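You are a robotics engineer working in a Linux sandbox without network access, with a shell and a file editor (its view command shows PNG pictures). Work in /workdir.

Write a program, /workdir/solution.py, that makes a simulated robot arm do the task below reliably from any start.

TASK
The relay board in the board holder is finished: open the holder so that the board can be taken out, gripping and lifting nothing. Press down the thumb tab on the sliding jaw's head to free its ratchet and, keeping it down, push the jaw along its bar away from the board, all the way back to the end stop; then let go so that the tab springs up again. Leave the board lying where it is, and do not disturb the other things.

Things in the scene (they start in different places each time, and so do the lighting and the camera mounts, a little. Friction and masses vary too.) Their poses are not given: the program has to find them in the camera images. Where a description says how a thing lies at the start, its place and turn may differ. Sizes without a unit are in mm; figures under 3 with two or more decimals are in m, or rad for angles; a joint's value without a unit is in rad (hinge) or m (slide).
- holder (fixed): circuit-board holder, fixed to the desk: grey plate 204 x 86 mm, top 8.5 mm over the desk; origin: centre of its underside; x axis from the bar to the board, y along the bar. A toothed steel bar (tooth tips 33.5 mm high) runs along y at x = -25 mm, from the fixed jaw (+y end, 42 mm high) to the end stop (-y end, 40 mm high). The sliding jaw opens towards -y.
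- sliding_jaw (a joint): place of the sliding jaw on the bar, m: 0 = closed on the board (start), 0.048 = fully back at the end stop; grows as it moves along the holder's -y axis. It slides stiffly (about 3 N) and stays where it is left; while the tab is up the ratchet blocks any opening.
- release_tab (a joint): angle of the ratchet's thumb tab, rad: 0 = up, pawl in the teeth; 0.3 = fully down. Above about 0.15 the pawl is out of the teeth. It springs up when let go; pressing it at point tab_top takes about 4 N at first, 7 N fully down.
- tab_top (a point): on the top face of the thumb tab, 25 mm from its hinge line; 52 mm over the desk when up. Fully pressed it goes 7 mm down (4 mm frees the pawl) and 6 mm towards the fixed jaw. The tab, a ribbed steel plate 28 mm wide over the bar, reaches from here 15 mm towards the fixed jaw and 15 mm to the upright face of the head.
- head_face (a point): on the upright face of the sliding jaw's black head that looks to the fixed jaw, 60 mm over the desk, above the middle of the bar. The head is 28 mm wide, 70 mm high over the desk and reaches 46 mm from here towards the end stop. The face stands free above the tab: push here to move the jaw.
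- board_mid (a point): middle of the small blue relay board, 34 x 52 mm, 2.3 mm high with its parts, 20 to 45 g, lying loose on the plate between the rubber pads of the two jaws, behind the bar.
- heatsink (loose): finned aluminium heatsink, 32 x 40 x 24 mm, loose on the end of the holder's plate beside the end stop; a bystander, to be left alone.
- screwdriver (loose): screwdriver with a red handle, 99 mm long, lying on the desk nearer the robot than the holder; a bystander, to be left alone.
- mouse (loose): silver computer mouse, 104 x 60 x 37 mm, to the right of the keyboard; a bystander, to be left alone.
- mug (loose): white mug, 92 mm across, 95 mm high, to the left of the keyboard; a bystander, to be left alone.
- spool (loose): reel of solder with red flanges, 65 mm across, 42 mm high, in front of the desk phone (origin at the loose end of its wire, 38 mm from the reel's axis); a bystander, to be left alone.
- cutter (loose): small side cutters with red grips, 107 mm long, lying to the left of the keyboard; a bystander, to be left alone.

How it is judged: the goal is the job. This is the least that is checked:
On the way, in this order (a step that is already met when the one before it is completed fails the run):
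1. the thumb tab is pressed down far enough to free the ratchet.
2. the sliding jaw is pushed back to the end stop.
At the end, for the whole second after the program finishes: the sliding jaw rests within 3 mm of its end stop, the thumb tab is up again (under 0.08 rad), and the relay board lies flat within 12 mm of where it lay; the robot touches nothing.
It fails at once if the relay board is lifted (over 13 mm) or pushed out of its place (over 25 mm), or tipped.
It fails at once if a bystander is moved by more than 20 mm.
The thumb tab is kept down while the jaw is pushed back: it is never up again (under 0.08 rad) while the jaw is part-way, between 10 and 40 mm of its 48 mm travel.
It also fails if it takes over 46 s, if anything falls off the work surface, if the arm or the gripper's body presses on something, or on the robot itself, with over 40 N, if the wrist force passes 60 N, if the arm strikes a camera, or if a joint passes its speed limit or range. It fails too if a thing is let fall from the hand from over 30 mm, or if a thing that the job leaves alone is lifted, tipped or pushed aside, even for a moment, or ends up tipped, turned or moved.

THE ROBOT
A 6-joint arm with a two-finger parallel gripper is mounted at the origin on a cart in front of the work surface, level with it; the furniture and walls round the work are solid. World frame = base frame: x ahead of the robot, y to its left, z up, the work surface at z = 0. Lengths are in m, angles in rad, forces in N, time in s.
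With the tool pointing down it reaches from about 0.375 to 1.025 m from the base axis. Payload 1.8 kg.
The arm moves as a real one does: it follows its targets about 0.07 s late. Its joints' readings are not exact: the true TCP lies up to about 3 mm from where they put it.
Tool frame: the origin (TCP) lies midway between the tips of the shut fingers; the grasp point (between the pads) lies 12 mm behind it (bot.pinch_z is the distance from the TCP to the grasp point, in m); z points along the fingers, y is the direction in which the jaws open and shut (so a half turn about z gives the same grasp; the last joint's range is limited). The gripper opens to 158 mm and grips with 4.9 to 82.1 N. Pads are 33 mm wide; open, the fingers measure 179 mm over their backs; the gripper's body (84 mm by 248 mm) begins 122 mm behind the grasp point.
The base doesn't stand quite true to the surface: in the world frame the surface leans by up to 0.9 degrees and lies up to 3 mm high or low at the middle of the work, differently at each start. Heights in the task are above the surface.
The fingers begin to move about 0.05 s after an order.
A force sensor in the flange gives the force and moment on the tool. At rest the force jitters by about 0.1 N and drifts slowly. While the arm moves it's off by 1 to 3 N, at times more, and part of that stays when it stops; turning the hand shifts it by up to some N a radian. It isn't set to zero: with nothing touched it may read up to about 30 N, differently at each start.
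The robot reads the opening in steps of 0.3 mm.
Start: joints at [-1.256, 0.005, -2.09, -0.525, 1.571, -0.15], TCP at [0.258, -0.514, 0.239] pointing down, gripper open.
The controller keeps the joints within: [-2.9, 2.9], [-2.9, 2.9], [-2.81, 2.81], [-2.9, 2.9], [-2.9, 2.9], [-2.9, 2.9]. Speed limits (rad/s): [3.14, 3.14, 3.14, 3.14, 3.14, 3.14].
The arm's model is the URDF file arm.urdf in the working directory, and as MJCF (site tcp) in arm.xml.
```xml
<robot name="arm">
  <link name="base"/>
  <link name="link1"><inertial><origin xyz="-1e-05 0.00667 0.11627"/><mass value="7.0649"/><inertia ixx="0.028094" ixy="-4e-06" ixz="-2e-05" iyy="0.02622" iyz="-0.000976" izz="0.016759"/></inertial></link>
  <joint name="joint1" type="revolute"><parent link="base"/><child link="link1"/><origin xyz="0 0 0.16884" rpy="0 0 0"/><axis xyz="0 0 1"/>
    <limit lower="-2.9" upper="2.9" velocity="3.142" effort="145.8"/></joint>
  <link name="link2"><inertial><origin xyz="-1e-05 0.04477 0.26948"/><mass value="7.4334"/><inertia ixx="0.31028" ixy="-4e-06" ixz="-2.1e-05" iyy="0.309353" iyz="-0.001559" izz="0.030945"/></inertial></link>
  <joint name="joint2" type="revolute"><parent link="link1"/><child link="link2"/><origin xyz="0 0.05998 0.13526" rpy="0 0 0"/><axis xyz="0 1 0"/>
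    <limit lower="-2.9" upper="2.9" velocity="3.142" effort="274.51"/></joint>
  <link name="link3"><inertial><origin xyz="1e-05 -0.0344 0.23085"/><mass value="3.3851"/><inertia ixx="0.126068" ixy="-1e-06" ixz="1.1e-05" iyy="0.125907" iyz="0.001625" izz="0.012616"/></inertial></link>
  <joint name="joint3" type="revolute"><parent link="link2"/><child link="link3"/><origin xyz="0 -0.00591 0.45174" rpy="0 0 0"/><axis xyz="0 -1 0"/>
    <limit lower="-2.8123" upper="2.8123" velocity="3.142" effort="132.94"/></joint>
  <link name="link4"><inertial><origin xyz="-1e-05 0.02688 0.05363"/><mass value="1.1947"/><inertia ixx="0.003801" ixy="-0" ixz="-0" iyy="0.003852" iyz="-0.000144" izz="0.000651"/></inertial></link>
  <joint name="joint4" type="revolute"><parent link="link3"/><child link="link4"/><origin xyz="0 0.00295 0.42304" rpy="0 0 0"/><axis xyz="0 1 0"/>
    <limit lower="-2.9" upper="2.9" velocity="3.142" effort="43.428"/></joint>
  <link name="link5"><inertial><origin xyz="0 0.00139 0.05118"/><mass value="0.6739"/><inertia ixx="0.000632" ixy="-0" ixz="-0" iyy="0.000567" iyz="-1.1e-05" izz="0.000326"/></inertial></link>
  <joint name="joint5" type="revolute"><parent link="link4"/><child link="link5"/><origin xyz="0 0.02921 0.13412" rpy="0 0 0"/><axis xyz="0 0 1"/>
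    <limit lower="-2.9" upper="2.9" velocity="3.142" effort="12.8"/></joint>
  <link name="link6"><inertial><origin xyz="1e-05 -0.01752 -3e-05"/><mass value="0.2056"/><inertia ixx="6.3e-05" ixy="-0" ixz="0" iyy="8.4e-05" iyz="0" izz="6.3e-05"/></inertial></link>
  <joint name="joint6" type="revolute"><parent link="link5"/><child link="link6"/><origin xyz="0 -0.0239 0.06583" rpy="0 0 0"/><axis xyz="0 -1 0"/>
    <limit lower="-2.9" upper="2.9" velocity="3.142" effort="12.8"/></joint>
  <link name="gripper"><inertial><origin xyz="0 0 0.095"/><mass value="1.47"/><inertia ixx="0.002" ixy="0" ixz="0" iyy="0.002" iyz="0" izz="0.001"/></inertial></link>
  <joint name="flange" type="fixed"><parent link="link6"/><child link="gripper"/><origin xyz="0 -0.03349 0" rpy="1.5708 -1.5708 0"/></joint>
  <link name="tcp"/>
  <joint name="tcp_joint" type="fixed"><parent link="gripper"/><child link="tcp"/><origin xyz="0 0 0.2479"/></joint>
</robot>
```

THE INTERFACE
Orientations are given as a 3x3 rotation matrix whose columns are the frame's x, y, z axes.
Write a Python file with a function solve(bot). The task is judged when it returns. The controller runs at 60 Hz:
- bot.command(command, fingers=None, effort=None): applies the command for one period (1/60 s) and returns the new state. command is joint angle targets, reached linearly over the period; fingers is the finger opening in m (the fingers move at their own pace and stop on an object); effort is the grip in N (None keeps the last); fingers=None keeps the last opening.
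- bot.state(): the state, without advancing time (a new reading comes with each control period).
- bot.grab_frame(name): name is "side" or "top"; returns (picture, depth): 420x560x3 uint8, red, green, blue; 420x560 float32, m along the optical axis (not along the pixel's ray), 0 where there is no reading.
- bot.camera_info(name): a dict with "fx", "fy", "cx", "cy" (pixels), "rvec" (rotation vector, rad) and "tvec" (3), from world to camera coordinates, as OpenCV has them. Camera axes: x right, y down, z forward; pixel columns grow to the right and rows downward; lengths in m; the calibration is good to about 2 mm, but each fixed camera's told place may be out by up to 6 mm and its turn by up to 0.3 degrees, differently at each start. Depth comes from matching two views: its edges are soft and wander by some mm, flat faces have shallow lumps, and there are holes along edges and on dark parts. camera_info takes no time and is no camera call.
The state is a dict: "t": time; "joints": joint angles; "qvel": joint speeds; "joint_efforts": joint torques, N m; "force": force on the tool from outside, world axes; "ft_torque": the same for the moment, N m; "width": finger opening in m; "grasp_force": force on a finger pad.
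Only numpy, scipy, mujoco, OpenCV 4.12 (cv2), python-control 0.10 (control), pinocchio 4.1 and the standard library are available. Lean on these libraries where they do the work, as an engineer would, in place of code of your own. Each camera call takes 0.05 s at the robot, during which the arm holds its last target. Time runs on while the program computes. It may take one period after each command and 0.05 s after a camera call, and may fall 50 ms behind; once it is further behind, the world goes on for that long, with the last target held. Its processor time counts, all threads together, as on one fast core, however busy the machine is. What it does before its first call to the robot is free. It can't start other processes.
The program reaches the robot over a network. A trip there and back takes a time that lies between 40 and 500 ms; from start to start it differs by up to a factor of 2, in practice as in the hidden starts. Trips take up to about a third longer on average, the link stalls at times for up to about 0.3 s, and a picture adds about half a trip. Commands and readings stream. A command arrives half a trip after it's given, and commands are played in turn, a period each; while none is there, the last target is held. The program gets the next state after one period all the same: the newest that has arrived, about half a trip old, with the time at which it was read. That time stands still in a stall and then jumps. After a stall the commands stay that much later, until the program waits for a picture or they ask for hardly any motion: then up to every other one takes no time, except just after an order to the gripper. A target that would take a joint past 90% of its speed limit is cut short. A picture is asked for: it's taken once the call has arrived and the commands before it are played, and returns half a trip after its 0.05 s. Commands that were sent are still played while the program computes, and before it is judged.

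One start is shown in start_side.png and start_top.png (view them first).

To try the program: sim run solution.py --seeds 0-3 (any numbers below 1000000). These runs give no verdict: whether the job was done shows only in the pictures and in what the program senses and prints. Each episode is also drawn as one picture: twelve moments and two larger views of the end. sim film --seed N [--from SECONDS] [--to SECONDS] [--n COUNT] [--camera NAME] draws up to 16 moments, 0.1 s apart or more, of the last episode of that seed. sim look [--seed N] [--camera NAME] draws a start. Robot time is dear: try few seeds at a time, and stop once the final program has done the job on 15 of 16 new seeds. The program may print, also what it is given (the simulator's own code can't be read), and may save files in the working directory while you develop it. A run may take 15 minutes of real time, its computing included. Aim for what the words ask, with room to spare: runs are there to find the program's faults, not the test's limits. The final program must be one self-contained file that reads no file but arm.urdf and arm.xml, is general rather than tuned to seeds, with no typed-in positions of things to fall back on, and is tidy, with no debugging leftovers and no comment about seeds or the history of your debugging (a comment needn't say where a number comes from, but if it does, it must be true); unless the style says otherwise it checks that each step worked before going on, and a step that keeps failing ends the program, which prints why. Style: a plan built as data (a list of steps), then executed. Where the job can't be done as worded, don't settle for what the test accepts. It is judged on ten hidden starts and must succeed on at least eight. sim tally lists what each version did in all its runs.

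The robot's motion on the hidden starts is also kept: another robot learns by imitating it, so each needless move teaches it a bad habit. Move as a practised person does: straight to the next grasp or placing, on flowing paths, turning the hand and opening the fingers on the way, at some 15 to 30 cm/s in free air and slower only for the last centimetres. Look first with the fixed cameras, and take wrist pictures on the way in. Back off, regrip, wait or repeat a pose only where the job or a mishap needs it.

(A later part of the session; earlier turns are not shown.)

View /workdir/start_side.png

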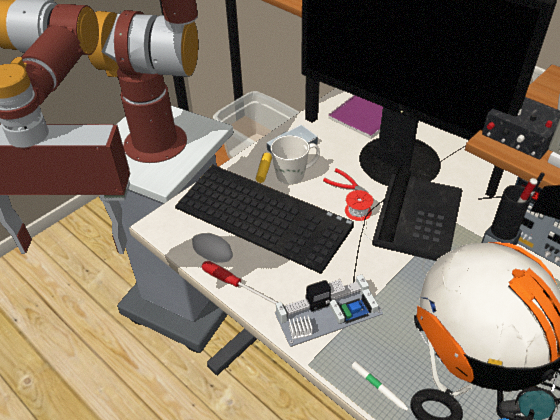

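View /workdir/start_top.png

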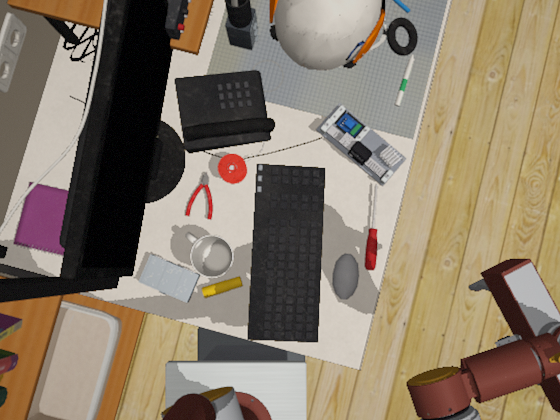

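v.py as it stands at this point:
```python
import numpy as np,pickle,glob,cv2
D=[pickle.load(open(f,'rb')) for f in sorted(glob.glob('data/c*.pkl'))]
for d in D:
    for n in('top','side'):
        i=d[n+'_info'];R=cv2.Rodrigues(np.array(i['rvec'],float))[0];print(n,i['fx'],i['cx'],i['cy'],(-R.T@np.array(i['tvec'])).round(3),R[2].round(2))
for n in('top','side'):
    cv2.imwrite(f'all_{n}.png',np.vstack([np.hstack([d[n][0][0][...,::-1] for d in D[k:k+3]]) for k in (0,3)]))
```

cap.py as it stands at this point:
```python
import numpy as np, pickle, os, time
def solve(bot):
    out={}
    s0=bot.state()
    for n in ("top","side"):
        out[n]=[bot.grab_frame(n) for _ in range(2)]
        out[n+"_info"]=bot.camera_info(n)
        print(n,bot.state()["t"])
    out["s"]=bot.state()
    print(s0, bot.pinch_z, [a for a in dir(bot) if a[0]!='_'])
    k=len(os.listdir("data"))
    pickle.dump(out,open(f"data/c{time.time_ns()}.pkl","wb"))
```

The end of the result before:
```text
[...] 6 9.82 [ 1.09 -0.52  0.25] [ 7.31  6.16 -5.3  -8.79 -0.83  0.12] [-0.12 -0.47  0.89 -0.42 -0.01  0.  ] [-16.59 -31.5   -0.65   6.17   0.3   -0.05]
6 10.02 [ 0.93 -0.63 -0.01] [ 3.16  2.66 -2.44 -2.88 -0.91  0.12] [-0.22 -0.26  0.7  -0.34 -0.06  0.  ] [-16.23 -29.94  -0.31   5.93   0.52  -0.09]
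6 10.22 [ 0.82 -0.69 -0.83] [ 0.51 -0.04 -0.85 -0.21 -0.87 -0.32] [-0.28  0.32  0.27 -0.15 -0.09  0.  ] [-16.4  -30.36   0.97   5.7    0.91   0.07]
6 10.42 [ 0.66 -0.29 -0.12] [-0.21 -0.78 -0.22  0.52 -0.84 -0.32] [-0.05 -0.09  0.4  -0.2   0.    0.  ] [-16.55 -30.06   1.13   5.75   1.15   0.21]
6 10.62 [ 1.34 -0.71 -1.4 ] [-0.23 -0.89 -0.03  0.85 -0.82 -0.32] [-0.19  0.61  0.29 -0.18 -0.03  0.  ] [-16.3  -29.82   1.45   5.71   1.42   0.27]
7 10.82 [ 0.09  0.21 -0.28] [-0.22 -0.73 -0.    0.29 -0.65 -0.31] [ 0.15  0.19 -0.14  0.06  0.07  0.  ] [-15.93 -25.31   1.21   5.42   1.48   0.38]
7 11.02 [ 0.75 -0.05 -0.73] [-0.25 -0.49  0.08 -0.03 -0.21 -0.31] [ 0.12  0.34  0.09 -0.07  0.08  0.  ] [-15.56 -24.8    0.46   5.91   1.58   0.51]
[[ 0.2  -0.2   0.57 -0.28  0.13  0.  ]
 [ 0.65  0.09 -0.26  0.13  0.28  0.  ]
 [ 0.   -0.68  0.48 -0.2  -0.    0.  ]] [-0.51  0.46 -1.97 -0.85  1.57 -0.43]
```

```bash
cd /workdir; cat > solution.py <<'E'
"""Open the circuit-board holder: press the ratchet tab, slide the jaw to its stop, let go.

The holder is found by fitting a box model to both fixed cameras. The shut fingertips then
press the tab and, staying on it, carry the jaw along the bar. Lengths are in m, forces in N.
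"Holder frame": x from the bar to the board, y towards the fixed jaw, z up from the desk.
"""
from collections import namedtuple

import cv2
import mujoco
import numpy as np
from scipy.spatial.transform import Rotation

DT = 1 / 60

# The holder's shape, jaw closed. Boxes are (x0, x1, y0, y1, z0, z1) in the holder frame.
FIXED_BOXES = 1e-3 * np.array([
    (-43, 43, -102, 102, 3, 8.5),        # plate
    (-40, -10, 78, 91.5, 8.5, 42),       # fixed jaw's post
    (-10, 35.5, 78.5, 92, 8.5, 30),      # fixed jaw's arm
    (-40, -10, -100.5, -88.5, 8.5, 40),  # end stop
    (-34, -14, -88, 78, 22, 33.5),       # bar
])
JAW_BOXES = 1e-3 * np.array([
    (-37, -12, -39, 8, 14, 69),          # head
    (-37, -12, 9.5, 38.5, 50, 52),       # tab
    (-10, 35.5, 5.5, 17, 12, 30.5),      # sliding jaw's arm
])
BOARD = np.array([0.012, 0.050, 0.018])  # middle of the board's blue parts
BAR_X, FACE_Y = -0.025, 0.009
TAB_Z, HEAD_Z = 0.052, 0.070
TRAVEL = 0.048
TAB_SWING = 0.0055                       # the pressed tab's top moves this far along +y

# Seeing
CAMERA_ERROR, DESK_ERROR = 0.0045, 0.0025
MIN_EDGE_SCORE = 0.2

# Moving and touching
CRUISE_SPEED, ACCEL = 0.30, 0.7
TOUCH_SPEED, CREEP_SPEED = 0.025, 0.012
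GRIP = 40.0
AIM = 0.023                              # from the head's face to the TCP when landing
GUARD_Z = 0.078                          # below this the fingertips feel their way
TOUCH_FORCE, STOP_FORCE, MAX_FORCE = 2.5, 3.5, 38.0
MAX_LEAD = 0.007                         # how far the target may run below the last reading
MAX_TRIES = 3


class StepFailed(Exception):
    """A step's check did not pass; `resume` names the step to go back to, if not itself."""

    def __init__(self, reason, resume=None):
        super().__init__(reason)
        self.resume = resume


def rot_z(angle):
    return Rotation.from_rotvec([0, 0, angle]).as_matrix()


def smoothstep(u):
    u = np.clip(u, 0, 1)
    return u * u * (3 - 2 * u)


# ---------------------------------------------------------------- seeing

def holder_boxes(opening=0.0):
    return np.vstack([FIXED_BOXES, JAW_BOXES - opening * np.array([0, 0, 1, 1, 0, 0])])


def place(points, pose):
    """Holder frame to world, for a pose (x, y, yaw) on the plane z = 0."""
    return points @ rot_z(pose[2]).T + [pose[0], pose[1], 0]


def visible_edges(boxes, occluders, eye):
    """Points along the boxes' edges that can be seen from `eye`, and the edges' directions."""
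    points, tangents = [], []
    for limits in boxes.reshape(-1, 3, 2):
        for axis in range(3):
            inner = np.arange(limits[axis, 0] + 0.004, limits[axis, 1] - 0.003, 0.004)
            grid = np.meshgrid(*[inner if k == axis else limits[k] for k in range(3)])
            points.append(np.stack(grid, -1).reshape(-1, 3))
            tangents.append(np.tile(np.eye(3)[axis], (len(points[-1]), 1)))
    points, tangents = np.vstack(points), np.vstack(tangents)
    low = (occluders[:, None, 0::2] + 3e-4 - points) / (eye - points)
    high = (occluders[:, None, 1::2] - 3e-4 - points) / (eye - points)
    enter, leave = np.minimum(low, high).max(-1), np.maximum(low, high).min(-1)
    seen = ~((enter < leave) & (leave > 0)).any(0)
    return points[seen], tangents[seen]


class View:
    """One picture from a fixed camera."""

    def __init__(self, bot, name):
        self.rgb, self.depth = bot.grab_frame(name)
        info = bot.camera_info(name)
        self.rot = cv2.Rodrigues(np.asarray(info["rvec"], float))[0]
        self.eye = -self.rot.T @ np.ravel(info["tvec"])
        self.focal = np.array([info["fx"], info["fy"]])
        self.centre = np.array([info["cx"], info["cy"]])
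        grey = cv2.GaussianBlur(np.sqrt(self.rgb.mean(2, dtype=np.float32)), (0, 0), 0.7)
        self.gradient = np.dstack(
            [cv2.Sobel(grey, -1, dx, 1 - dx, scale=1 / 8) for dx in (1, 0)])

    def project(self, points):
        local = (points - self.eye) @ self.rot.T
        return local[..., :2] / local[..., 2:] * self.focal + self.centre

    def rays(self, pixels):
        xy = (pixels - self.centre) / self.focal
        return np.concatenate([xy, np.ones_like(xy[..., :1])], -1) @ self.rot

    def heights(self, pixels):
        """World z that the depth picture gives at the pixels, NaN where it has no reading."""
        depth = cv2.remap(self.depth, np.atleast_2d(pixels)[None].astype(np.float32), None,
                          cv2.INTER_NEAREST)[0]
        return np.where(depth > 0, self.eye[2] + self.rays(pixels)[..., 2] * depth, np.nan)

    def edges(self, pose, boxes, occluders):
        """Visible model edge points (holder frame) and their unit normals in the picture."""
        eye = (self.eye - [pose[0], pose[1], 0]) @ rot_z(pose[2])
        points, tangents = visible_edges(boxes, occluders, eye)
        along = (self.project(place(points + 1e-3 * tangents, pose))
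                 - self.project(place(points, pose)))
        return points, along[:, ::-1] * [1, -1] / np.linalg.norm(along, axis=1, keepdims=True)

    def edge_scores(self, pixels, normals):
        """For each row of pixels: how well the picture's edges lie along the model's."""
        gradient = cv2.remap(self.gradient, pixels.astype(np.float32), None, cv2.INTER_LINEAR)
        gx, gy = gradient[..., 0], gradient[..., 1]
        nx, ny = normals.T.astype(np.float32)
        return (np.tanh(np.abs(gx * nx + gy * ny)) - np.tanh(np.abs(gx * ny - gy * nx))).mean(1)


def rough_pose(view):
    """Swing the holder's height map round each blue patch; return the best pose, or None."""
    x, y = np.meshgrid(np.arange(-0.055, 0.056, 0.005), np.arange(-0.11, 0.111, 0.005))
    x, y = x.reshape(-1, 1), y.reshape(-1, 1)
    x0, x1, y0, y1, _, top = holder_boxes().T
    z = (((x0 <= x) & (x <= x1) & (y0 <= y) & (y <= y1)) * top).max(1)
    relief = np.column_stack([x, y, z])

    blue = cv2.inRange(cv2.cvtColor(view.rgb, cv2.COLOR_RGB2HSV), (95, 100, 45), (125, 255, 255))
    blue = cv2.morphologyEx(blue, cv2.MORPH_CLOSE, np.ones((3, 3)))
    _, _, stats, centres = cv2.connectedComponentsWithStats(blue)
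    best, best_match = None, 0.5
    for centre, area in zip(centres[1:], stats[1:, cv2.CC_STAT_AREA]):
        if not 60 < area < 900:
            continue
        ray = view.rays(centre)
        board = view.eye + ray * (BOARD[2] - view.eye[2]) / ray[2]
        for yaw in np.arange(-np.pi, np.pi, 0.07):
            pose = np.append((board - rot_z(yaw) @ BOARD)[:2], yaw)
            seen = view.heights(view.project(place(relief, pose)))
            valid = np.abs(seen - z) < 0.08
            if valid.mean() > 0.6:
                match = np.corrcoef(seen[valid], z[valid])[0, 1]
                if match > best_match:
                    best, best_match = pose, match
    return best


def fit_pose(view, pose, reach, turn):
    """Refine a pose, within +-reach and +-turn, on the picture's edges; return it and its score."""
    boxes = holder_boxes()
    points, normals = view.edges(pose, boxes, boxes)
    for span, step, yaw_span, yaw_step in ((reach, 0.0025, turn, 0.02),
                                           (0.003, 0.001, 0.021, 0.007),
                                           (0.001, 0.0005, 0.006, 0.002)):
        offsets = np.arange(-span, span + step / 2, step)
        shifts = np.array([(dx, dy, 0) for dx in offsets for dy in offsets])
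        middle = np.array([pose[0], pose[1], TAB_Z / 2])
        pixel_shifts = (view.project(middle + shifts) - view.project(middle))[:, None]
        trials = []
        for yaw in np.arange(-yaw_span, yaw_span + yaw_step / 2, yaw_step):
            turned = pose + [0, 0, yaw]
            scores = view.edge_scores(view.project(place(points, turned)) + pixel_shifts, normals)
            trials.append((scores.max(), turned + shifts[scores.argmax()]))
        score, pose = max(trials, key=lambda trial: trial[0])
    return pose, score


def triangulate(views, poses):
    """The point that best fits each camera's line of sight to the holder, and the desk."""
    matrix, vector = np.diag([0, 0, DESK_ERROR ** -2]), np.zeros(3)
    for view, pose in zip(views, poses):
        ray = np.append(pose[:2], 0) - view.eye
        weight = (np.eye(3) - np.outer(ray, ray) / (ray @ ray)) / CAMERA_ERROR ** 2
        matrix += weight
        vector += weight @ view.eye
    return np.linalg.solve(matrix, vector)


def jaw_opening(view, pose):
    """How far the sliding jaw stands open in the picture."""
    openings = np.arange(-0.002, TRAVEL + 0.005, 0.0005)
    boxes = holder_boxes(TRAVEL)
    points, normals = view.edges(pose, boxes[len(FIXED_BOXES):], boxes)
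    shifted = points + np.outer(TRAVEL - openings, [0, 1, 0])[:, None]
    return openings[view.edge_scores(view.project(place(shifted, pose)), normals).argmax()]


# ---------------------------------------------------------------- moving

Reading = namedtuple("Reading", "t position force")


class Arm:
    """Streams TCP targets and keeps the readings, both in the holder frame."""

    def __init__(self, bot):
        self.bot = bot
        self.model = mujoco.MjModel.from_xml_path("arm.xml")
        self.data = mujoco.MjData(self.model)
        self.site = self.data.site("tcp")
        self.state = bot.state()
        self.joints = np.array(self.state["joints"], float)
        self.readings = []
        self.force_zero = np.zeros(3)
        self.silent_periods = 0
        self.set_frame(np.zeros(3), np.eye(3))

    def set_frame(self, origin, axes):
        self.origin, self.axes = origin, axes
        self.target, self.orientation = self.forward(self.joints)

    def forward(self, joints):
        self.data.qpos[:] = joints
        mujoco.mj_kinematics(self.model, self.data)
        return (self.axes.T @ (self.site.xpos - self.origin),
                self.axes.T @ self.site.xmat.reshape(3, 3))

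    def go(self, target):
        """Command one period towards the target, with the fingers shut."""
        self.target = np.array(target, float)
        jacobian = np.zeros((6, 6))
        for _ in range(2):
            position, orientation = self.forward(self.joints)
            mujoco.mj_comPos(self.model, self.data)
            mujoco.mj_jacSite(self.model, self.data, jacobian[:3], jacobian[3:], self.site.id)
            turn = Rotation.from_matrix(self.orientation @ orientation.T).as_rotvec()
            error = np.concatenate([self.axes @ (self.target - position), self.axes @ turn])
            self.joints = self.joints + np.linalg.solve(jacobian, error)
        self.state = self.bot.command(self.joints, fingers=0.0, effort=GRIP)
        if self.readings and self.state["t"] <= self.readings[-1].t:
            self.silent_periods += 1
            return
        self.silent_periods = 0
        self.readings.append(Reading(self.state["t"], self.forward(self.state["joints"])[0],
                                     self.axes.T @ self.state["force"]))

    def advance(self, velocity):
        """Move for one period in contact; hold still while the link is stalled."""
        self.go(self.target + (self.silent_periods < 3) * DT * np.asarray(velocity))

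    def follow(self, controls, end_speed, orientation=None):
        """Fly the Bezier curve from the present target over the control points, turning the
        hand on the way and easing out to `end_speed`."""
        u = np.linspace(0, 1, 200)[:, None]
        curve = [self.target, *controls]
        while len(curve) > 1:
            curve = [(1 - u) * a + u * b for a, b in zip(curve, curve[1:])]
        arc = np.append(0, np.cumsum(np.linalg.norm(np.diff(curve[0], axis=0), axis=1)))
        first = self.orientation
        turn = Rotation.from_matrix((first if orientation is None else orientation) @ first.T)
        done = speed = 0.0
        while done < arc[-1]:
            ease = np.tanh(4.0 * (arc[-1] - done) / CRUISE_SPEED)
            speed = min(speed + ACCEL * DT, end_speed + (CRUISE_SPEED - end_speed) * ease)
            done += speed * DT
            self.orientation = (turn ** smoothstep(done / (0.9 * arc[-1]))).as_matrix() @ first
            self.go([np.interp(done, arc, axis) for axis in curve[0].T])

    @property
    def position(self):
        return self.readings[-1].position

    @property
    def force(self):
        return np.median([r.force for r in self.readings[-3:]], axis=0) - self.force_zero

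    def tare(self):
        """Zero the force on recent readings, leaving out the newest, which may hold a touch."""
        self.force_zero = np.median([r.force for r in self.readings[-20:-5]], axis=0)

    def speed(self, axis):
        old, new = self.readings[-6], self.readings[-1]
        return abs(new.position[axis] - old.position[axis]) / (new.t - old.t)


# ---------------------------------------------------------------- the steps

class Job:
    """The steps of the job, and what each finds out for the next."""

    def __init__(self, bot):
        self.bot = bot
        self.arm = Arm(bot)
        self.side_pose = None   # the holder as the side camera sees it
        self.opening = 0.0      # where the jaw stood when last seen
        self.aim_shift = 0.0    # correction along the bar, learnt from a missed landing
        self.touch = None       # TCP where it met the raised tab
        self.extra_press = 0.0  # force added after the ratchet has held on

    def find_holder(self):
        top, side = View(self.bot, "top"), View(self.bot, "side")
        guess = rough_pose(top)
        if guess is None:
            guess = rough_pose(side)
        if guess is None:
            raise StepFailed("no holder with a blue board is in view")
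        top_pose, top_score = fit_pose(top, guess, reach=0.015, turn=0.14)
        self.side_pose, side_score = fit_pose(side, top_pose, reach=0.025, turn=0.02)
        if min(top_score, side_score) < MIN_EDGE_SCORE:
            raise StepFailed(f"the holder's outline fits badly ({top_score:.2f}, {side_score:.2f})")
        origin = triangulate((top, side), (top_pose, self.side_pose))
        yaw = (top_pose[2] + self.side_pose[2]) / 2
        self.arm.set_frame(origin, rot_z(yaw))
        return (f"at {origin.round(3)}, turned {yaw:.2f} rad, "
                f"outline fits {top_score:.2f} and {side_score:.2f}")

    def reach_tab(self, arch):
        """Curve in over the tab, fingers shutting, with their backs facing along the bar."""
        arm = self.arm
        goal = np.array([BAR_X, FACE_Y - self.opening + AIM + self.aim_shift, GUARD_Z])
        down = max((np.diag([1.0, -1, -1]), np.diag([-1.0, 1, -1])),
                   key=lambda candidate: np.trace(candidate.T @ arm.orientation))
        arch = min(arch, 0.02 + np.linalg.norm((goal - arm.target)[:2]))
        controls = [goal + [0, 0, arch], goal]
        if arm.target[2] < GUARD_Z + arch:
            controls.insert(0, np.append(arm.target[:2], GUARD_Z + arch))
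        arm.follow(controls, TOUCH_SPEED, down)
        if arm.state["width"] > 0.004:
            raise StepFailed("the fingers have not shut")
        return "fingers shut above the tab"

    def press_tab(self, depth, min_depth):
        """Feel down to the tab, then press it along its arc."""
        arm = self.arm
        self.touch = None
        arm.tare()
        for _ in range(round(5 / DT)):
            load = arm.force[2]
            if self.touch is None and load > TOUCH_FORCE:
                self.touch = arm.readings[-2].position
            elif load < TOUCH_FORCE / 2:
                self.touch = None
                arm.tare()

            if self.touch is None:
                if arm.position[2] < TAB_Z - 0.011:
                    self.aim_shift -= 0.010
                    raise StepFailed("the fingertips passed the tab's end", "reach the tab")
                lead = arm.position[2] - arm.target[2]
                arm.advance([0, 0, -TOUCH_SPEED * np.clip((MAX_LEAD - lead) / 0.002, 0, 1)])
            elif self.touch[2] > (TAB_Z + HEAD_Z) / 2:
                if load > 2 * TOUCH_FORCE:
                    self.aim_shift += 0.010
                    raise StepFailed("the fingertips landed on the head", "reach the tab")
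                arm.advance([0, 0, -CREEP_SPEED / 4])
            else:
                error = self.touch[1:] + [TAB_SWING, -depth] - arm.target[1:]
                arm.advance([0, *np.clip(15 * error, -TOUCH_SPEED, TOUCH_SPEED)])
                sunk = self.touch[2] - arm.position[2]
                if sunk > depth - 0.002 or (sunk > min_depth and arm.speed(2) < 0.003):
                    return (f"met at height {self.touch[2] * 1e3:.1f} mm, "
                            f"{sunk * 1e3:.1f} mm down with {load:.1f} N")
        self.aim_shift += 0.004
        raise StepFailed("the tab does not go down", "reach the tab")

    def push_jaw(self, speed, hold_force):
        """Slide along the bar, holding the tab down by force, until the end stop is felt."""
        arm = self.arm
        end = self.touch[1] + TAB_SWING - (TRAVEL - self.opening)
        start = arm.position[1]
        drags, pace = [], 0.0
        for _ in range(round(6 / DT)):
            force, to_go = arm.force, arm.position[1] - end
            if force[2] < TOUCH_FORCE / 2:
                raise StepFailed("the fingertips have lost the tab", "look at the jaw")
            sliding = arm.speed(1) > CREEP_SPEED / 3
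            if sliding and start - arm.position[1] > 0.002:
                drags.append(force[1])
            resistance = force[1] - (np.median(drags) if drags else 2 * STOP_FORCE)
            if (resistance > STOP_FORCE and not sliding) or np.linalg.norm(force) > MAX_FORCE:
                if to_go < 0.004:
                    return (f"stop felt {-to_go * 1e3:+.1f} mm from where expected, "
                            f"tab {(self.touch[2] - arm.position[2]) * 1e3:.1f} mm down")
                self.extra_press += 3.0
                arm.follow([[arm.target[0], arm.position[1] + 0.001, arm.target[2]]], CREEP_SPEED)
                for _ in range(round(0.4 / DT)):
                    arm.advance([0, 0, -0.002])
                raise StepFailed(f"the jaw sticks {to_go * 1e3:.0f} mm before the end stop")
            if to_go < -AIM:
                raise StepFailed("no end stop was felt", "let go")

            pace = min(pace + 0.2 * DT, speed, CREEP_SPEED + 5 * max(arm.target[1] - end, 0))
            rise = np.clip(3e-4 * (force[2] - hold_force - self.extra_press), -0.003, 0.003)
            sunk = self.touch[2] - arm.target[2]
            rise = np.clip(rise, (sunk - 0.015) / DT, max(sunk - 0.0055, 0) / DT)
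            arm.advance([0, -pace, rise])
        raise StepFailed("the jaw did not arrive in time")

    def let_go(self, height):
        """Rise along the tab's arc, so that it cannot drag the jaw shut, and on into the clear."""
        arm = self.arm
        first = len(arm.readings)
        start = arm.target
        off_tab = np.array([start[0], arm.position[1] - TAB_SWING, self.touch[2] + 0.002])
        clear = np.array([start[0], off_tab[1] + 0.005, height])
        periods = round(0.35 / DT)
        for k in range(1, periods + 1):
            arm.go(start + (off_tab - start) * (k / periods) ** 1.5)
        arm.follow([np.append(off_tab[:2], GUARD_Z), clear], CREEP_SPEED, start_speed=0.05)

        rise = arm.readings[first:]
        free = np.median([r.force[2] for r in rise if r.position[2] > self.touch[2] + 0.003])
        released = next(r.position[2] for r in rise if r.force[2] < free + TOUCH_FORCE / 2)
        short = self.touch[2] - released
        if short > 0.003:
            raise StepFailed(f"the tab stayed {short * 1e3:.1f} mm down", "look at the jaw")
        return f"the tab followed the fingertips to {-short * 1e3:+.1f} mm of its first height"

    def check_jaw(self, tolerance):
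        self.opening = jaw_opening(View(self.bot, "side"), self.side_pose)
        if self.opening < TRAVEL - tolerance:
            raise StepFailed(f"the jaw is only {self.opening * 1e3:.1f} mm open", "reach the tab")
        return f"{self.opening * 1e3:.1f} mm open"


Step = namedtuple("Step", "name action settings")

PLAN = [
    Step("find the holder", Job.find_holder, {}),
    Step("reach the tab", Job.reach_tab, {"arch": 0.09}),
    Step("press the tab", Job.press_tab, {"depth": 0.0075, "min_depth": 0.0035}),
    Step("push the jaw", Job.push_jaw, {"speed": 0.05, "hold_force": 15.0}),
    Step("let go", Job.let_go, {"height": 0.125}),
    Step("look at the jaw", Job.check_jaw, {"tolerance": 0.003}),
]


def solve(bot):
    job = Job(bot)
    names = [step.name for step in PLAN]
    failures = dict.fromkeys(names, 0)
    index = 0
    while index < len(PLAN):
        step = PLAN[index]
        try:
            print(f"{step.name}: {step.action(job, **step.settings)}")
            index += 1
        except StepFailed as failure:
            print(f"{step.name} failed: {failure}")
            failures[step.name] += 1
            if failures[step.name] >= MAX_TRIES:
                job.withdraw()
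                print(f"giving up: '{step.name}' failed {MAX_TRIES} times")
                return
            index = names.index(failure.resume or step.name)
    print("the holder is open")
E
python3 - <<'E'
s=open('/workdir/solution.py').read()
s=s.replace("def follow(self, controls, end_speed, orientation=None):","def follow(self, controls, end_speed, orientation=None, start_speed=0.0):")
s=s.replace("done = speed = 0.0","done, speed = 0.0, start_speed")
s=s.replace('''"the fingertips have lost the tab", "look at the jaw")''','''"the fingertips have lost the tab", "let go")''')
s=s.replace('''        return f"{self.opening * 1e3:.1f} mm open"
''','''        return f"{self.opening * 1e3:.1f} mm open"

    def withdraw(self):
        """Lift the fingertips off the holder, if they are down at it."""
        if self.arm.target[2] < GUARD_Z:
            self.arm.follow([np.append(self.arm.target[:2], GUARD_Z + 0.02)], CREEP_SPEED)
''')
open('/workdir/solution.py','w').write(s)
E
cat > t3.py <<'E'
from solution import *
import glob,pickle,time,sys
class B:
    def __init__(s,d):s.d=d
    def grab_frame(s,n):return s.d[n][0]
    def camera_info(s,n):return s.d[n+'_info']
for f in sorted(glob.glob('data/c*.pkl')):
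    b=B(pickle.load(open(f,'rb')));t=time.process_time()
    T,S=View(b,'top'),View(b,'side');g=rough_pose(T);p,q=fit_pose(T,g,.015,.14);p2,q2=fit_pose(S,p,.025,.02);t=time.process_time()-t
    g2=rough_pose(S)
    print((g-p).round(3),None if g2 is None else (g2-p).round(3),p.round(3),(p2-p).round(3),round(q,2),round(q2,2),triangulate((T,S),(p,p2)).round(4),round(jaw_opening(S,p2),4),round(t,2))
E
python3 t3.py
cat > dev_tail.py <<'E'

import pickle
_solve=solve
def solve(bot):
    import time
    log=[];frames={};jobs=[]
    g=Arm.go
    def go(s,t):
        g(s,t);log.append(np.r_[0,s.readings[-1].t,s.target,s.position,s.force,s.state['width']])
    Arm.go=go
    vi=View.__init__
    def init(s,b,n):
        vi(s,b,n);frames.setdefault(n,[]).append((s.rgb,s.depth));frames[n+'_info']=b.camera_info(n)
    View.__init__=init
    try:_solve(bot)
    finally:
        frames['log']=np.array(log);pickle.dump(frames,open(f'data/c{time.time_ns()}.pkl','wb'))
E
cat > pl2.py <<'E'
import pickle,numpy as np,glob,sys
import matplotlib;matplotlib.use('Agg');import matplotlib.pyplot as plt
n=int(sys.argv[1]);f,a=plt.subplots(3,n,figsize=(6.3*n,11),sharex='col',squeeze=False)
for j,fn in enumerate(sorted(glob.glob('data/c*.pkl'))[-n:]):
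    L=pickle.load(open(fn,'rb'))['log'];L=L[np.argmax(L[:,4]<.11):];t=L[:,1]
    for i in(1,2): a[i-1,j].plot(t,L[:,2+i]*1e3,t,L[:,5+i]*1e3)
    a[0,j].plot(t,L[:,5]*1e3);a[0,j].set_ylim(-35,50);a[1,j].set_ylim(35,90);a[2,j].plot(t,L[:,8:11]);a[2,j].set_ylim(-25,35)
[x.grid() for x in a.ravel()];plt.tight_layout();plt.savefig('p.png')
E
```

```text
[0.    0.005 0.022] [ 0.311 -0.119 -1.938] [ 0.655 -0.23  -0.084] [ 0.01  -0.015  0.005] 0.48 0.44 [ 0.6591 -0.2352 -0.0018] 0.0 0.19
[0.001 0.005 0.01 ] [ 0.31  -0.047 -1.88 ] [ 0.656 -0.287 -0.142] [-0.004  0.002  0.013] 0.43 0.39 [ 6.543e-01 -2.866e-01  4.000e-04] -0.0005 0.15
[0.003 0.    0.005] [ 0.323 -0.071 -1.675] [ 0.651 -0.263 -0.277] [ 0.006 -0.002  0.005] 0.44 0.49 [ 6.537e-01 -2.633e-01 -4.000e-04] -0.0005 0.14
[0.005 0.    0.038] [ 0.008 -0.01   0.108] [ 0.628 -0.275 -0.94 ] [0.001 0.    0.016] 0.41 0.43 [ 0.6279 -0.2753 -0.    ] -0.0005 0.15
[ 0.004  0.001 -0.007] [ 0.009 -0.014  0.063] [ 0.617 -0.284 -1.035] [ 0.005 -0.007  0.002] 0.41 0.46 [ 0.619  -0.2871 -0.0009] 0.0 0.19
[0.004 0.003 0.089] [ 0.014 -0.01   0.229] [ 0.639 -0.272 -0.641] [ 0.002 -0.005  0.018] 0.45 0.49 [ 6.396e-01 -2.736e-01 -5.000e-04] -0.001 0.14
```

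```bash
cd /workdir; python3 - <<'E'
s=open('solution.py').read()
s=s.replace('''        if guess is None:
            guess = rough_pose(side)
''','')
open('solution.py','w').write(s)
E
cat solution.py dev_tail.py > dev.py; sim run dev.py --seeds 3-5; python3 pl2.py 3
```

View /workdir/p.png

```text
seed 3: ran (9.27 s, 0.07 s of it while the program computed)
  peaks (forces smoothed over 0.04 s; joint_speed as a share of its limit): {'wrist_N': 25.79, 'joint_speed': 0.17}
  printed:
    find the holder: at [ 0.654 -0.263 -0.   ], turned -0.27 rad, outline fits 0.44 and 0.49
    reach the tab: fingers shut above the tab
    press the tab: met at height 51.1 mm, 5.5 mm down with 8.9 N
    push the jaw: stop felt +0.7 mm from where expected, tab 6.7 mm down
    let go: the tab followed the fingertips to +0.3 mm of its first height
    look at the jaw: 47.0 mm open
    the holder is open
seed 4: ran (9.47 s, 0.1 s of it while the program computed)
  peaks (forces smoothed over 0.04 s; joint_speed as a share of its limit): {'wrist_N': 16.67, 'joint_speed': 0.17}
  printed:
    find the holder: at [ 0.619 -0.287 -0.001], turned -1.03 rad, outline fits 0.41 and 0.46
    reach the tab: fingers shut above the tab
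    press the tab: met at height 54.1 mm, 5.8 mm down with 7.2 N
    push the jaw: stop felt +0.9 mm from where expected, tab 5.7 mm down
    let go: the tab followed the fingertips to +1.1 mm of its first height
    look at the jaw: 48.0 mm open
    the holder is open
seed 5: ran (9.77 s, 0.08 s of it while the program computed)
  peaks (forces smoothed over 0.04 s; joint_speed as a share of its limit): {'wrist_N': 29.08, 'joint_speed': 0.17}
  printed:
    find the holder: at [ 0.64  -0.274 -0.001], turned -0.63 rad, outline fits 0.45 and 0.49
    reach the tab: fingers shut above the tab
    press the tab: met at height 48.9 mm, 5.8 mm down with 8.4 N
    push the jaw: stop felt +1.0 mm from where expected, tab 6.9 mm down
    let go: the tab followed the fingertips to +0.4 mm of its first height
    look at the jaw: 48.5 mm open
    the holder is open
seed 3 drawn, picture: /workdir/pics/film_11_3.png
seed 4 drawn, picture: /workdir/pics/film_11_4.png
seed 5 drawn, picture: /workdir/pics/film_11_5.png
3 run
```

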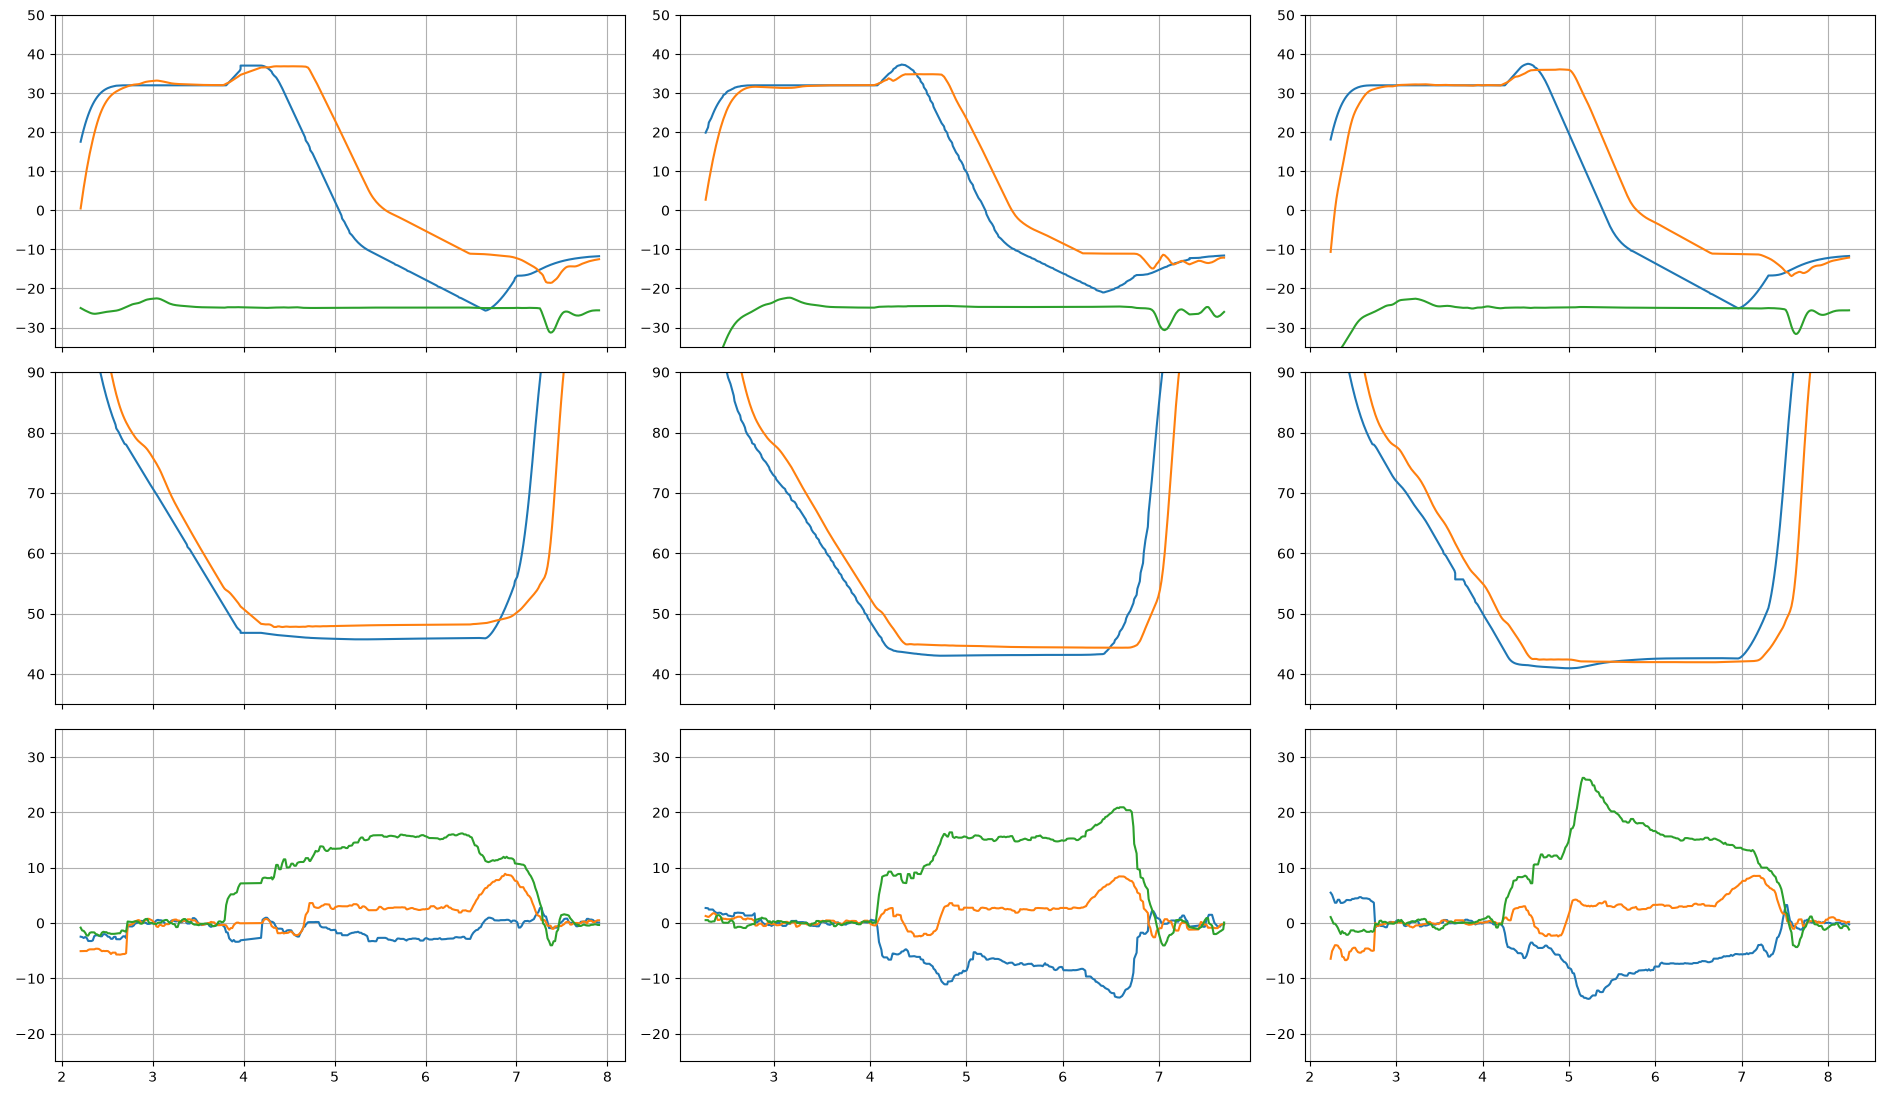

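```bash
cd /workdir; python3 - <<'E'
s=open('solution.py').read()
s=s.replace("TAB_SWING = 0.0055 ","TAB_SWING = 0.005  ")
s=s.replace("""            pace = min(pace + 0.2 * DT, speed, CREEP_SPEED + 5 * max(arm.target[1] - end, 0))
""","""            ahead = max(arm.target[1] + PUSH_GIVE - end, 0)
            pace = min(pace + 0.3 * DT, speed, CREEP_SPEED + 5 * ahead)
""")
s=s.replace("MAX_TRIES = 3","PUSH_GIVE = 0.004                        # the arm gives at least this much under the jaw's drag\nMAX_TRIES = 3")
s=s.replace("# the arm gives at least this much under the jaw's drag","# allowance for the arm's give under the jaw's drag")
open('solution.py','w').write(s)
E
i=0; for e in "0.008,-0.009" "-0.008,0.009" "0,-0.020" "0,0.022"; do
(cat solution.py; cat <<E
_tri=triangulate
def triangulate(v,p): return _tri(v,p)+rot_z(p[0][2])@[$e,0]
E
cat dev_tail.py) > dev.py; echo "== $e"; sim run dev.py --seeds $((i+6)); i=$((i+1)); done; python3 pl2.py 4
```

View /workdir/p.png

View /workdir/pics/film_11_5.png

```text
== 0.008,-0.009
seed 6: ran (10.07 s, 0.08 s of it while the program computed)
  peaks (forces smoothed over 0.04 s; joint_speed as a share of its limit): {'wrist_N': 33.99, 'joint_speed': 0.2}
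  printed:
    find the holder: at [ 0.678 -0.267 -0.   ], turned -0.54 rad, outline fits 0.40 and 0.42
    reach the tab: fingers shut above the tab
    press the tab: met at height 51.4 mm, 5.6 mm down with 15.7 N
    push the jaw: stop felt +0.1 mm from where expected, tab 5.3 mm down
    let go: the tab followed the fingertips to +1.0 mm of its first height
    look at the jaw: 47.0 mm open
    the holder is open
seed 6 drawn, picture: /workdir/pics/film_12_6.png
1 run
== -0.008,0.009
seed 7: ran (8.99 s, 0.07 s of it while the program computed)
  peaks (forces smoothed over 0.04 s; joint_speed as a share of its limit): {'wrist_N': 13.61, 'joint_speed': 0.17}
  printed:
    find the holder: at [ 0.658 -0.26  -0.   ], turned -0.84 rad, outline fits 0.44 and 0.44
    reach the tab: fingers shut above the tab
    press the tab: met at height 51.9 mm, 5.8 mm down with 5.2 N
    push the jaw: stop felt +1.1 mm from where expected, tab 10.3 mm down
    let go: the tab followed the fingertips to +1.0 mm of its first height
    look at the jaw: 48.0 mm open
    the holder is open
seed 7 drawn, picture: /workdir/pics/film_13_7.png
1 run
== 0,-0.020
seed 8: ran (12.12 s, 0.07 s of it while the program computed)
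  peaks (forces smoothed over 0.04 s; joint_speed as a share of its limit): {'wrist_N': 55.44, 'joint_speed': 0.17}
  printed:
    find the holder: at [ 0.65  -0.26  -0.001], turned -0.24 rad, outline fits 0.48 and 0.47
    reach the tab: fingers shut above the tab
    press the tab failed: the fingertips landed on the head
    reach the tab: fingers shut above the tab
    press the tab failed: the fingertips landed on the head
    reach the tab: fingers shut above the tab
    press the tab: met at height 51.3 mm, 5.5 mm down with 9.9 N
    push the jaw: stop felt -0.3 mm from where expected, tab 5.9 mm down
    let go: the tab followed the fingertips to +0.7 mm of its first height
    look at the jaw: 46.5 mm open
    the holder is open
seed 8 drawn, picture: /workdir/pics/film_14_8.png
1 run
== 0,0.022
seed 9: ran (11.36 s, 0.07 s of it while the program computed)
  peaks (forces smoothed over 0.04 s; joint_speed as a share of its limit): {'wrist_N': 25.61, 'joint_speed': 0.18}
  printed:
    find the holder: at [ 0.662 -0.25   0.   ], turned -0.03 rad, outline fits 0.46 and 0.39
    reach the tab: fingers shut above the tab
    press the tab failed: the fingertips passed the tab's end
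    reach the tab: fingers shut above the tab
    press the tab: met at height 49.1 mm, 5.7 mm down with 4.4 N
    push the jaw: stop felt +1.2 mm from where expected, tab 10.4 mm down
    let go: the tab followed the fingertips to -2.4 mm of its first height
    look at the jaw: 46.0 mm open
    the holder is open
seed 9 drawn, picture: /workdir/pics/film_15_9.png
1 run
```

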